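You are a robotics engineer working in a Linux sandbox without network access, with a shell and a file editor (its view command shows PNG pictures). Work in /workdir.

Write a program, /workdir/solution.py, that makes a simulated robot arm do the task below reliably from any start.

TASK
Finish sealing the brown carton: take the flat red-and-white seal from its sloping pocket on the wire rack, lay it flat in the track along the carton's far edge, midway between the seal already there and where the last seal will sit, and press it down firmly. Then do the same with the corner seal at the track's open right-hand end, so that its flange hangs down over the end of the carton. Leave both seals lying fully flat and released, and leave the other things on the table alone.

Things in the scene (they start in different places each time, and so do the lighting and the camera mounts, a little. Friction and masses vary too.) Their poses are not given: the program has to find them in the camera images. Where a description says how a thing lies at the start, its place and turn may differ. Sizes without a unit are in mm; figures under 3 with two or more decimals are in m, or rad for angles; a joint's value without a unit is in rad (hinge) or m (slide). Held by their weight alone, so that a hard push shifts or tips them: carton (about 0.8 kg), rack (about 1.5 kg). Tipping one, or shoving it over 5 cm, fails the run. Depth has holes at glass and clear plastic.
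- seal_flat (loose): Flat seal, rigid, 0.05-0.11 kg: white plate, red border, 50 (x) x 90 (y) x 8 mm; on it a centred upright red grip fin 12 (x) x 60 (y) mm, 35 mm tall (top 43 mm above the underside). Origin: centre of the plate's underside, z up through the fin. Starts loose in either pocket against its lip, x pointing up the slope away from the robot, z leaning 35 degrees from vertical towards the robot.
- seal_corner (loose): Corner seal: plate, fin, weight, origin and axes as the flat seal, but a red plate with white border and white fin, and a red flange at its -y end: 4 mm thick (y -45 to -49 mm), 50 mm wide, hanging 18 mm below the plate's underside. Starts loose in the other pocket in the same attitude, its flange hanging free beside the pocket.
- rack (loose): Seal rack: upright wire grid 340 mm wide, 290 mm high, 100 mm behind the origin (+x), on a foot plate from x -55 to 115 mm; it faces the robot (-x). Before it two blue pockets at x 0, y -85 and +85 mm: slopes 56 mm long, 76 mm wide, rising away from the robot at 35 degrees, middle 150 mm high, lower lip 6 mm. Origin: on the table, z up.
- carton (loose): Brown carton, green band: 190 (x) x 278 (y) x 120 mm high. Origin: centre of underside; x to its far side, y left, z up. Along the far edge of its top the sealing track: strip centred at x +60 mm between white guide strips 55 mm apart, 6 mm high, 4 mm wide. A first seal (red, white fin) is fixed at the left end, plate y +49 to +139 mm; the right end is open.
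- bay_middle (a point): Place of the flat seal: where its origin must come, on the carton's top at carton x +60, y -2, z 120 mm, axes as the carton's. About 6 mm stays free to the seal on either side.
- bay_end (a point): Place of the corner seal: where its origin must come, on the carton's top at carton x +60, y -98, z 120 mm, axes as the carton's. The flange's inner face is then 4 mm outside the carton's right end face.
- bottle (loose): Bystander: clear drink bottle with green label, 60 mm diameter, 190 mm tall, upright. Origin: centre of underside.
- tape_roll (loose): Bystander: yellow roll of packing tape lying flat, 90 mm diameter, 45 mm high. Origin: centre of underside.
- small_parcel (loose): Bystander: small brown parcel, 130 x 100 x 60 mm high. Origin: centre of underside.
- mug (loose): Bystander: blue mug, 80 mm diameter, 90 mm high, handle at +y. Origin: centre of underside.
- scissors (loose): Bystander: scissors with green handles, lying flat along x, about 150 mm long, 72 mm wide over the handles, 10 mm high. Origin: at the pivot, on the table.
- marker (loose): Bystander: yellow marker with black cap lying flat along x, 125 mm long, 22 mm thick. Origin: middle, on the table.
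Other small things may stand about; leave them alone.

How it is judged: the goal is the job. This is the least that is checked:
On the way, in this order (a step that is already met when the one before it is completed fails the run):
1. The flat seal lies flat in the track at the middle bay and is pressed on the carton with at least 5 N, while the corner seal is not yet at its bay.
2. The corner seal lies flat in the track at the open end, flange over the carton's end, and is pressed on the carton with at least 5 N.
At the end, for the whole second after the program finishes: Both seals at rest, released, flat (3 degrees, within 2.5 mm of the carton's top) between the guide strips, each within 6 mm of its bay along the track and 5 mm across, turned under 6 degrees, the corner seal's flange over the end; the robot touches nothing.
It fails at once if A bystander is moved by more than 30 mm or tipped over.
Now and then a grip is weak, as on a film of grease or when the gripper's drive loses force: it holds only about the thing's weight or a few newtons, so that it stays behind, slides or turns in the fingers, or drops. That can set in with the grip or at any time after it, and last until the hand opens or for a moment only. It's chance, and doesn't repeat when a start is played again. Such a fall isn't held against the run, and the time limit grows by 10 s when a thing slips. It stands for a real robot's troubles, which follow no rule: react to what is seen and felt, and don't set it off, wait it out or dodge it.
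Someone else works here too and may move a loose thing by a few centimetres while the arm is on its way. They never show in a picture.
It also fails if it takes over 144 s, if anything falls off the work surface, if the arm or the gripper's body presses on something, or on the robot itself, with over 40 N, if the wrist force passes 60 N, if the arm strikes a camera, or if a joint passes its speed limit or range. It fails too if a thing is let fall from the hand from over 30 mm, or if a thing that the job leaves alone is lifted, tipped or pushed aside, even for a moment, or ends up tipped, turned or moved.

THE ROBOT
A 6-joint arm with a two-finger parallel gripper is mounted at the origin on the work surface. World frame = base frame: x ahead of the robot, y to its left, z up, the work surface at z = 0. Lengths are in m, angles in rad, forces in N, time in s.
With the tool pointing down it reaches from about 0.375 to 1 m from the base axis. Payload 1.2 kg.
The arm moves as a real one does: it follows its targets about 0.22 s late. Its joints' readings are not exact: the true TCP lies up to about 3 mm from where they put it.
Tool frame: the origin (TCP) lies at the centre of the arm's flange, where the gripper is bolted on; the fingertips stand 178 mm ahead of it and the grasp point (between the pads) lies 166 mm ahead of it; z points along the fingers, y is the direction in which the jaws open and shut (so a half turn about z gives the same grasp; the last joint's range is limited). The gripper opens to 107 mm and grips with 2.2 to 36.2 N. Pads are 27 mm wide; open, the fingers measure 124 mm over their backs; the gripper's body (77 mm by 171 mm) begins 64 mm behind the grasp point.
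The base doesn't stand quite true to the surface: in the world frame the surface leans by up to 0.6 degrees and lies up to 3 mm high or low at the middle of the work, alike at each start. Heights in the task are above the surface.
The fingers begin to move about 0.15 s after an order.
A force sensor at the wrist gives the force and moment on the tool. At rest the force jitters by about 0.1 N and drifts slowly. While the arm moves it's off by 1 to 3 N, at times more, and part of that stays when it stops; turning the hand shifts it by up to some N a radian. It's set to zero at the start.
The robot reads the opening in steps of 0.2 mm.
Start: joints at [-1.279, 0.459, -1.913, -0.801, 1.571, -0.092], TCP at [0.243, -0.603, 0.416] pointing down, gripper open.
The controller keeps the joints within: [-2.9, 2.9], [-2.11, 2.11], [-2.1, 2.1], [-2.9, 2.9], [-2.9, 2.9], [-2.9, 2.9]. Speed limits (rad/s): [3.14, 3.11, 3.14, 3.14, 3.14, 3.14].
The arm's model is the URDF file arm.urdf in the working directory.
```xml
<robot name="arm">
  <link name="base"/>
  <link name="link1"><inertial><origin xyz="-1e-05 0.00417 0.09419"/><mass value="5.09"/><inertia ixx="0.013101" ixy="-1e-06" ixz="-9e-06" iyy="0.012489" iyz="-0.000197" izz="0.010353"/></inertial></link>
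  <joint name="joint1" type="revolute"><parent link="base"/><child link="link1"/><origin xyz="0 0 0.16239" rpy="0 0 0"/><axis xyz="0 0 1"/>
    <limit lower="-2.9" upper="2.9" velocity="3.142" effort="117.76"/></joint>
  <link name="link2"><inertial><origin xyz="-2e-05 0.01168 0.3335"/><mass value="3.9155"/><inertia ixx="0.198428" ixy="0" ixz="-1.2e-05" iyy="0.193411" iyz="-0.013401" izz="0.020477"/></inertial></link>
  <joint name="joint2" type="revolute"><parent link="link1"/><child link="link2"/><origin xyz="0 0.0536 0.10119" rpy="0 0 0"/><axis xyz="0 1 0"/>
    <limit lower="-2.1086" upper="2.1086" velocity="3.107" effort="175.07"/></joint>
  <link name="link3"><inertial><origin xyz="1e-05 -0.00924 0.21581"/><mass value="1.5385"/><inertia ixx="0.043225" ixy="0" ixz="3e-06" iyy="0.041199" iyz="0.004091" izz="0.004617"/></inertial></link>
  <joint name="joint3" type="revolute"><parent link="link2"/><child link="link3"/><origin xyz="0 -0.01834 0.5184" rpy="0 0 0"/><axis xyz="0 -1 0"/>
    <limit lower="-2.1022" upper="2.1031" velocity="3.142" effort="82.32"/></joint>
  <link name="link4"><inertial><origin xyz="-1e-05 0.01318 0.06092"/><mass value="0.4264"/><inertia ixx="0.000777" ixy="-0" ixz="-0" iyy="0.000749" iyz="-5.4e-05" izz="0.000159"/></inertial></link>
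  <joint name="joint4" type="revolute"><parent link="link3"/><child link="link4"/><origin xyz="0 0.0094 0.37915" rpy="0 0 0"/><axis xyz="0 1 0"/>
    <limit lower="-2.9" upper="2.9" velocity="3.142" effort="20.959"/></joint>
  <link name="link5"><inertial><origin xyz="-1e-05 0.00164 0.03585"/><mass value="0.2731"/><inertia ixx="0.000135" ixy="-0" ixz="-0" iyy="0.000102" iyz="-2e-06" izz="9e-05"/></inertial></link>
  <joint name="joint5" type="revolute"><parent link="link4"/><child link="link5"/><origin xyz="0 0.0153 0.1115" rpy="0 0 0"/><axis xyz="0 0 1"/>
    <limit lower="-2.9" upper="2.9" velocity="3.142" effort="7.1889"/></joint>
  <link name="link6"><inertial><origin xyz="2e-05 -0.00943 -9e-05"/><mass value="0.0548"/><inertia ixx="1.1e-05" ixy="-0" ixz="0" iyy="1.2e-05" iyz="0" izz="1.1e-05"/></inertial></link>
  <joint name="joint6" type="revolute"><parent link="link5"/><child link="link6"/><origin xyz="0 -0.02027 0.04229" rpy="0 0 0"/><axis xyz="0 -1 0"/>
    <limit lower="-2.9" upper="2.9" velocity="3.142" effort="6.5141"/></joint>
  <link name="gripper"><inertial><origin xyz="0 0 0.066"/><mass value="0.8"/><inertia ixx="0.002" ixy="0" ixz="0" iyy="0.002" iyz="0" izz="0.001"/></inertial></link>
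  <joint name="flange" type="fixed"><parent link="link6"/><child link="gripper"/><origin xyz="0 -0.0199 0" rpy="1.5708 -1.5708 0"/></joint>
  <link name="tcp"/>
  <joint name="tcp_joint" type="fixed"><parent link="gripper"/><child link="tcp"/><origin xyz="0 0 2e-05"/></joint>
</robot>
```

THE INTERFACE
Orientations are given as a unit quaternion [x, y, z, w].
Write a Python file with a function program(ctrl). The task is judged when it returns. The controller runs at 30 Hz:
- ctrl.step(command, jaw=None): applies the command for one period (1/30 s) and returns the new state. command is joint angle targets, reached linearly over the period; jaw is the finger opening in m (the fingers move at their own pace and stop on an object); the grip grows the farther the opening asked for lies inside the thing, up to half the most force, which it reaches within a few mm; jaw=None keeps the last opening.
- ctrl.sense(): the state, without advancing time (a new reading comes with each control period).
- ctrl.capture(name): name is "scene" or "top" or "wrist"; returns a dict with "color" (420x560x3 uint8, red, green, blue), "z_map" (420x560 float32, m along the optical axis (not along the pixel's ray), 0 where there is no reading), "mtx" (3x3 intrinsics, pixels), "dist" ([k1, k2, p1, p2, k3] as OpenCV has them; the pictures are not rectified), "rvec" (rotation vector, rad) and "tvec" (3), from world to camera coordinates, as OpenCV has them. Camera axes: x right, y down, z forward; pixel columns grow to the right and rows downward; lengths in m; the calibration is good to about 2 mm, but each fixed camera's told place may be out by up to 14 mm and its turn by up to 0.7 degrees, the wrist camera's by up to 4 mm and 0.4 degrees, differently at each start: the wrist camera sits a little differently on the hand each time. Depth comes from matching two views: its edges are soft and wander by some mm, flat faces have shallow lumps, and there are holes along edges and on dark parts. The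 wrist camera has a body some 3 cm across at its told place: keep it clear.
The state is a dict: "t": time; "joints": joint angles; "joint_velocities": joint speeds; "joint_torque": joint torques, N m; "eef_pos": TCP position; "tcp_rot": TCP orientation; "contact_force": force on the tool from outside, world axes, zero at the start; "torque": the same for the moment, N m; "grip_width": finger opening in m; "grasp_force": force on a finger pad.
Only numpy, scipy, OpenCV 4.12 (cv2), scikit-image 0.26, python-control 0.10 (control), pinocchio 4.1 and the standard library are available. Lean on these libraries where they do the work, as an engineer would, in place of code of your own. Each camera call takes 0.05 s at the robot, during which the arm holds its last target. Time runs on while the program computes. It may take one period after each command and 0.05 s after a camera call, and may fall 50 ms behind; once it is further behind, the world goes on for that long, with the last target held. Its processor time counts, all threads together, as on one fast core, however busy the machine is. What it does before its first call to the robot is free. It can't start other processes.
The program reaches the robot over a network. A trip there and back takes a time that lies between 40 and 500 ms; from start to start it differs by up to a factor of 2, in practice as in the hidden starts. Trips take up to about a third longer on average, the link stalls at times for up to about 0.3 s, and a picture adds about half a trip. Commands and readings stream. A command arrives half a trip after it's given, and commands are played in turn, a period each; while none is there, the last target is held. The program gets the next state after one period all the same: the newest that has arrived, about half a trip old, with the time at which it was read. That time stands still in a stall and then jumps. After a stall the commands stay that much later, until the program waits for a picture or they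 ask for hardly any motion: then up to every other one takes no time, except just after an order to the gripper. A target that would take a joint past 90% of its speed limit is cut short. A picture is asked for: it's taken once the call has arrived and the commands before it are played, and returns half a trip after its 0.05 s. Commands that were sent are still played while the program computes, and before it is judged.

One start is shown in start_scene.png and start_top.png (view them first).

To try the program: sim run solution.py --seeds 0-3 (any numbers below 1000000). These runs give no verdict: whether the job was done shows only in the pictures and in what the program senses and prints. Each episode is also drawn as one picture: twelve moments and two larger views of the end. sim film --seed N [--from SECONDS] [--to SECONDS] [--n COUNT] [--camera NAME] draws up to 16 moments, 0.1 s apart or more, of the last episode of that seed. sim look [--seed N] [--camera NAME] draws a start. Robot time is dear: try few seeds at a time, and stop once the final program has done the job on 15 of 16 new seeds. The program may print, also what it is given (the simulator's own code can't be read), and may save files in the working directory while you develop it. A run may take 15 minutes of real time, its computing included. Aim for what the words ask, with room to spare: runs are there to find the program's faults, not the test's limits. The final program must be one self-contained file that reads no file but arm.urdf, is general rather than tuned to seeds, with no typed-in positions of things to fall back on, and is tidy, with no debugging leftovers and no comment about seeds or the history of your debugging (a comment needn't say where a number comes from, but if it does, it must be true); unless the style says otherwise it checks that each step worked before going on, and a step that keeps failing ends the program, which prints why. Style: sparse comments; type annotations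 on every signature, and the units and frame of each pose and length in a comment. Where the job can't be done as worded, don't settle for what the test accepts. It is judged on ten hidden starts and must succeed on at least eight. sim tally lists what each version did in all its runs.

View /workdir/start_scene.png

View /workdir/start_top.png

```bash
cd /workdir; ls -la; sim --help; cat arm.urdf | head -50; nproc; python3 --version
```

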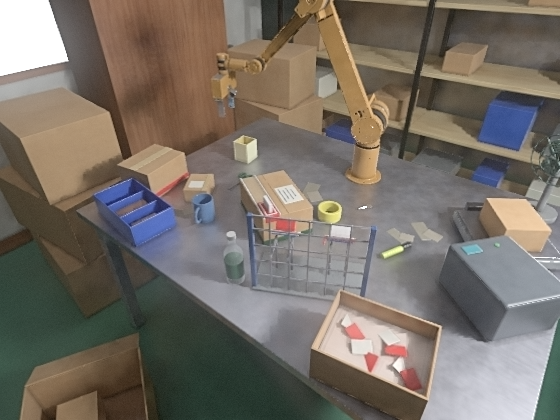

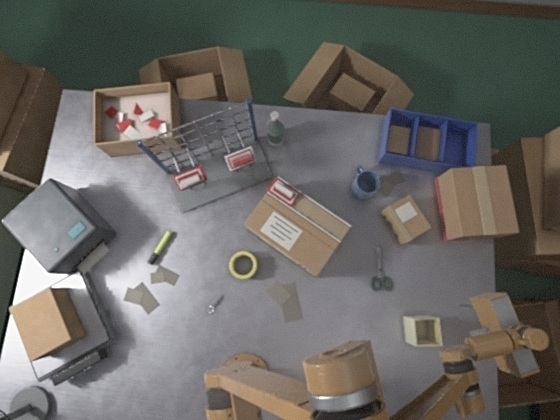

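```text
total 688
drwxr-xr-x  3 agent agent   4096 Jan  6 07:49 .
drwxr-xr-x 23 root  root    4096 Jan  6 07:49 ..
-rw-r--r--  1 agent agent   3036 Jan  1  1970 arm.urdf
drwxr-xr-x  2 agent agent   4096 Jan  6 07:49 pics
-rw-r--r--  1 agent agent 331803 Jan  1  1970 start_scene.png
-rw-r--r--  1 agent agent 351276 Jan  1  1970 start_top.png
usage: sim [-h] {run,look,film,tally} ...

positional arguments:
  {run,look,film,tally}

options:
  -h, --help            show this help message and exit
<robot name="arm">
  <link name="base"/>
  <link name="link1"><inertial><origin xyz="-1e-05 0.00417 0.09419"/><mass value="5.09"/><inertia ixx="0.013101" ixy="-1e-06" ixz="-9e-06" iyy="0.012489" iyz="-0.000197" izz="0.010353"/></inertial></link>
  <joint name="joint1" type="revolute"><parent link="base"/><child link="link1"/><origin xyz="0 0 0.16239" rpy="0 0 0"/><axis xyz="0 0 1"/>
    <limit lower="-2.9" upper="2.9" velocity="3.142" effort="117.76"/></joint>
  <link name="link2"><inertial><origin xyz="-2e-05 0.01168 0.3335"/><mass value="3.9155"/><inertia ixx="0.198428" ixy="0" ixz="-1.2e-05" iyy="0.193411" iyz="-0.013401" izz="0.020477"/></inertial></link>
  <joint name="joint2" type="revolute"><parent link="link1"/><child link="link2"/><origin xyz="0 0.0536 0.10119" rpy="0 0 0"/><axis xyz="0 1 0"/>
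    <limit lower="-2.1086" upper="2.1086" velocity="3.107" effort="175.07"/></joint>
  <link name="link3"><inertial><origin xyz="1e-05 -0.00924 0.21581"/><mass value="1.5385"/><inertia ixx="0.043225" ixy="0" ixz="3e-06" iyy="0.041199" iyz="0.004091" izz="0.004617"/></inertial></link>
  <joint name="joint3" type="revolute"><parent link="link2"/><child link="link3"/><origin xyz="0 -0.01834 0.5184" rpy="0 0 0"/><axis xyz="0 -1 0"/>
    <limit lower="-2.1022" upper="2.1031" velocity="3.142" effort="82.32"/></joint>
  <link name="link4"><inertial><origin xyz="-1e-05 0.01318 0.06092"/><mass value="0.4264"/><inertia ixx="0.000777" ixy="-0" ixz="-0" iyy="0.000749" iyz="-5.4e-05" izz="0.000159"/></inertial></link>
  <joint name="joint4" type="revolute"><parent link="link3"/><child link="link4"/><origin xyz="0 0.0094 0.37915" rpy="0 0 0"/><axis xyz="0 1 0"/>
    <limit lower="-2.9" upper="2.9" velocity="3.142" effort="20.959"/></joint>
  <link name="link5"><inertial><origin xyz="-1e-05 0.00164 0.03585"/><mass value="0.2731"/><inertia ixx="0.000135" ixy="-0" ixz="-0" iyy="0.000102" iyz="-2e-06" izz="9e-05"/></inertial></link>
  <joint name="joint5" type="revolute"><parent link="link4"/><child link="link5"/><origin xyz="0 0.0153 0.1115" rpy="0 0 0"/><axis xyz="0 0 1"/>
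    <limit lower="-2.9" upper="2.9" velocity="3.142" effort="7.1889"/></joint>
  <link name="link6"><inertial><origin xyz="2e-05 -0.00943 -9e-05"/><mass value="0.0548"/><inertia ixx="1.1e-05" ixy="-0" ixz="0" iyy="1.2e-05" iyz="0" izz="1.1e-05"/></inertial></link>
  <joint name="joint6" type="revolute"><parent link="link5"/><child link="link6"/><origin xyz="0 -0.02027 0.04229" rpy="0 0 0"/><axis xyz="0 -1 0"/>
    <limit lower="-2.9" upper="2.9" velocity="3.142" effort="6.5141"/></joint>
  <link name="gripper"><inertial><origin xyz="0 0 0.066"/><mass value="0.8"/><inertia ixx="0.002" ixy="0" ixz="0" iyy="0.002" iyz="0" izz="0.001"/></inertial></link>
  <joint name="flange" type="fixed"><parent link="link6"/><child link="gripper"/><origin xyz="0 -0.0199 0" rpy="1.5708 -1.5708 0"/></joint>
  <link name="tcp"/>
  <joint name="tcp_joint" type="fixed"><parent link="gripper"/><child link="tcp"/><origin xyz="0 0 2e-05"/></joint>
</robot>4
Python 3.13.15
```

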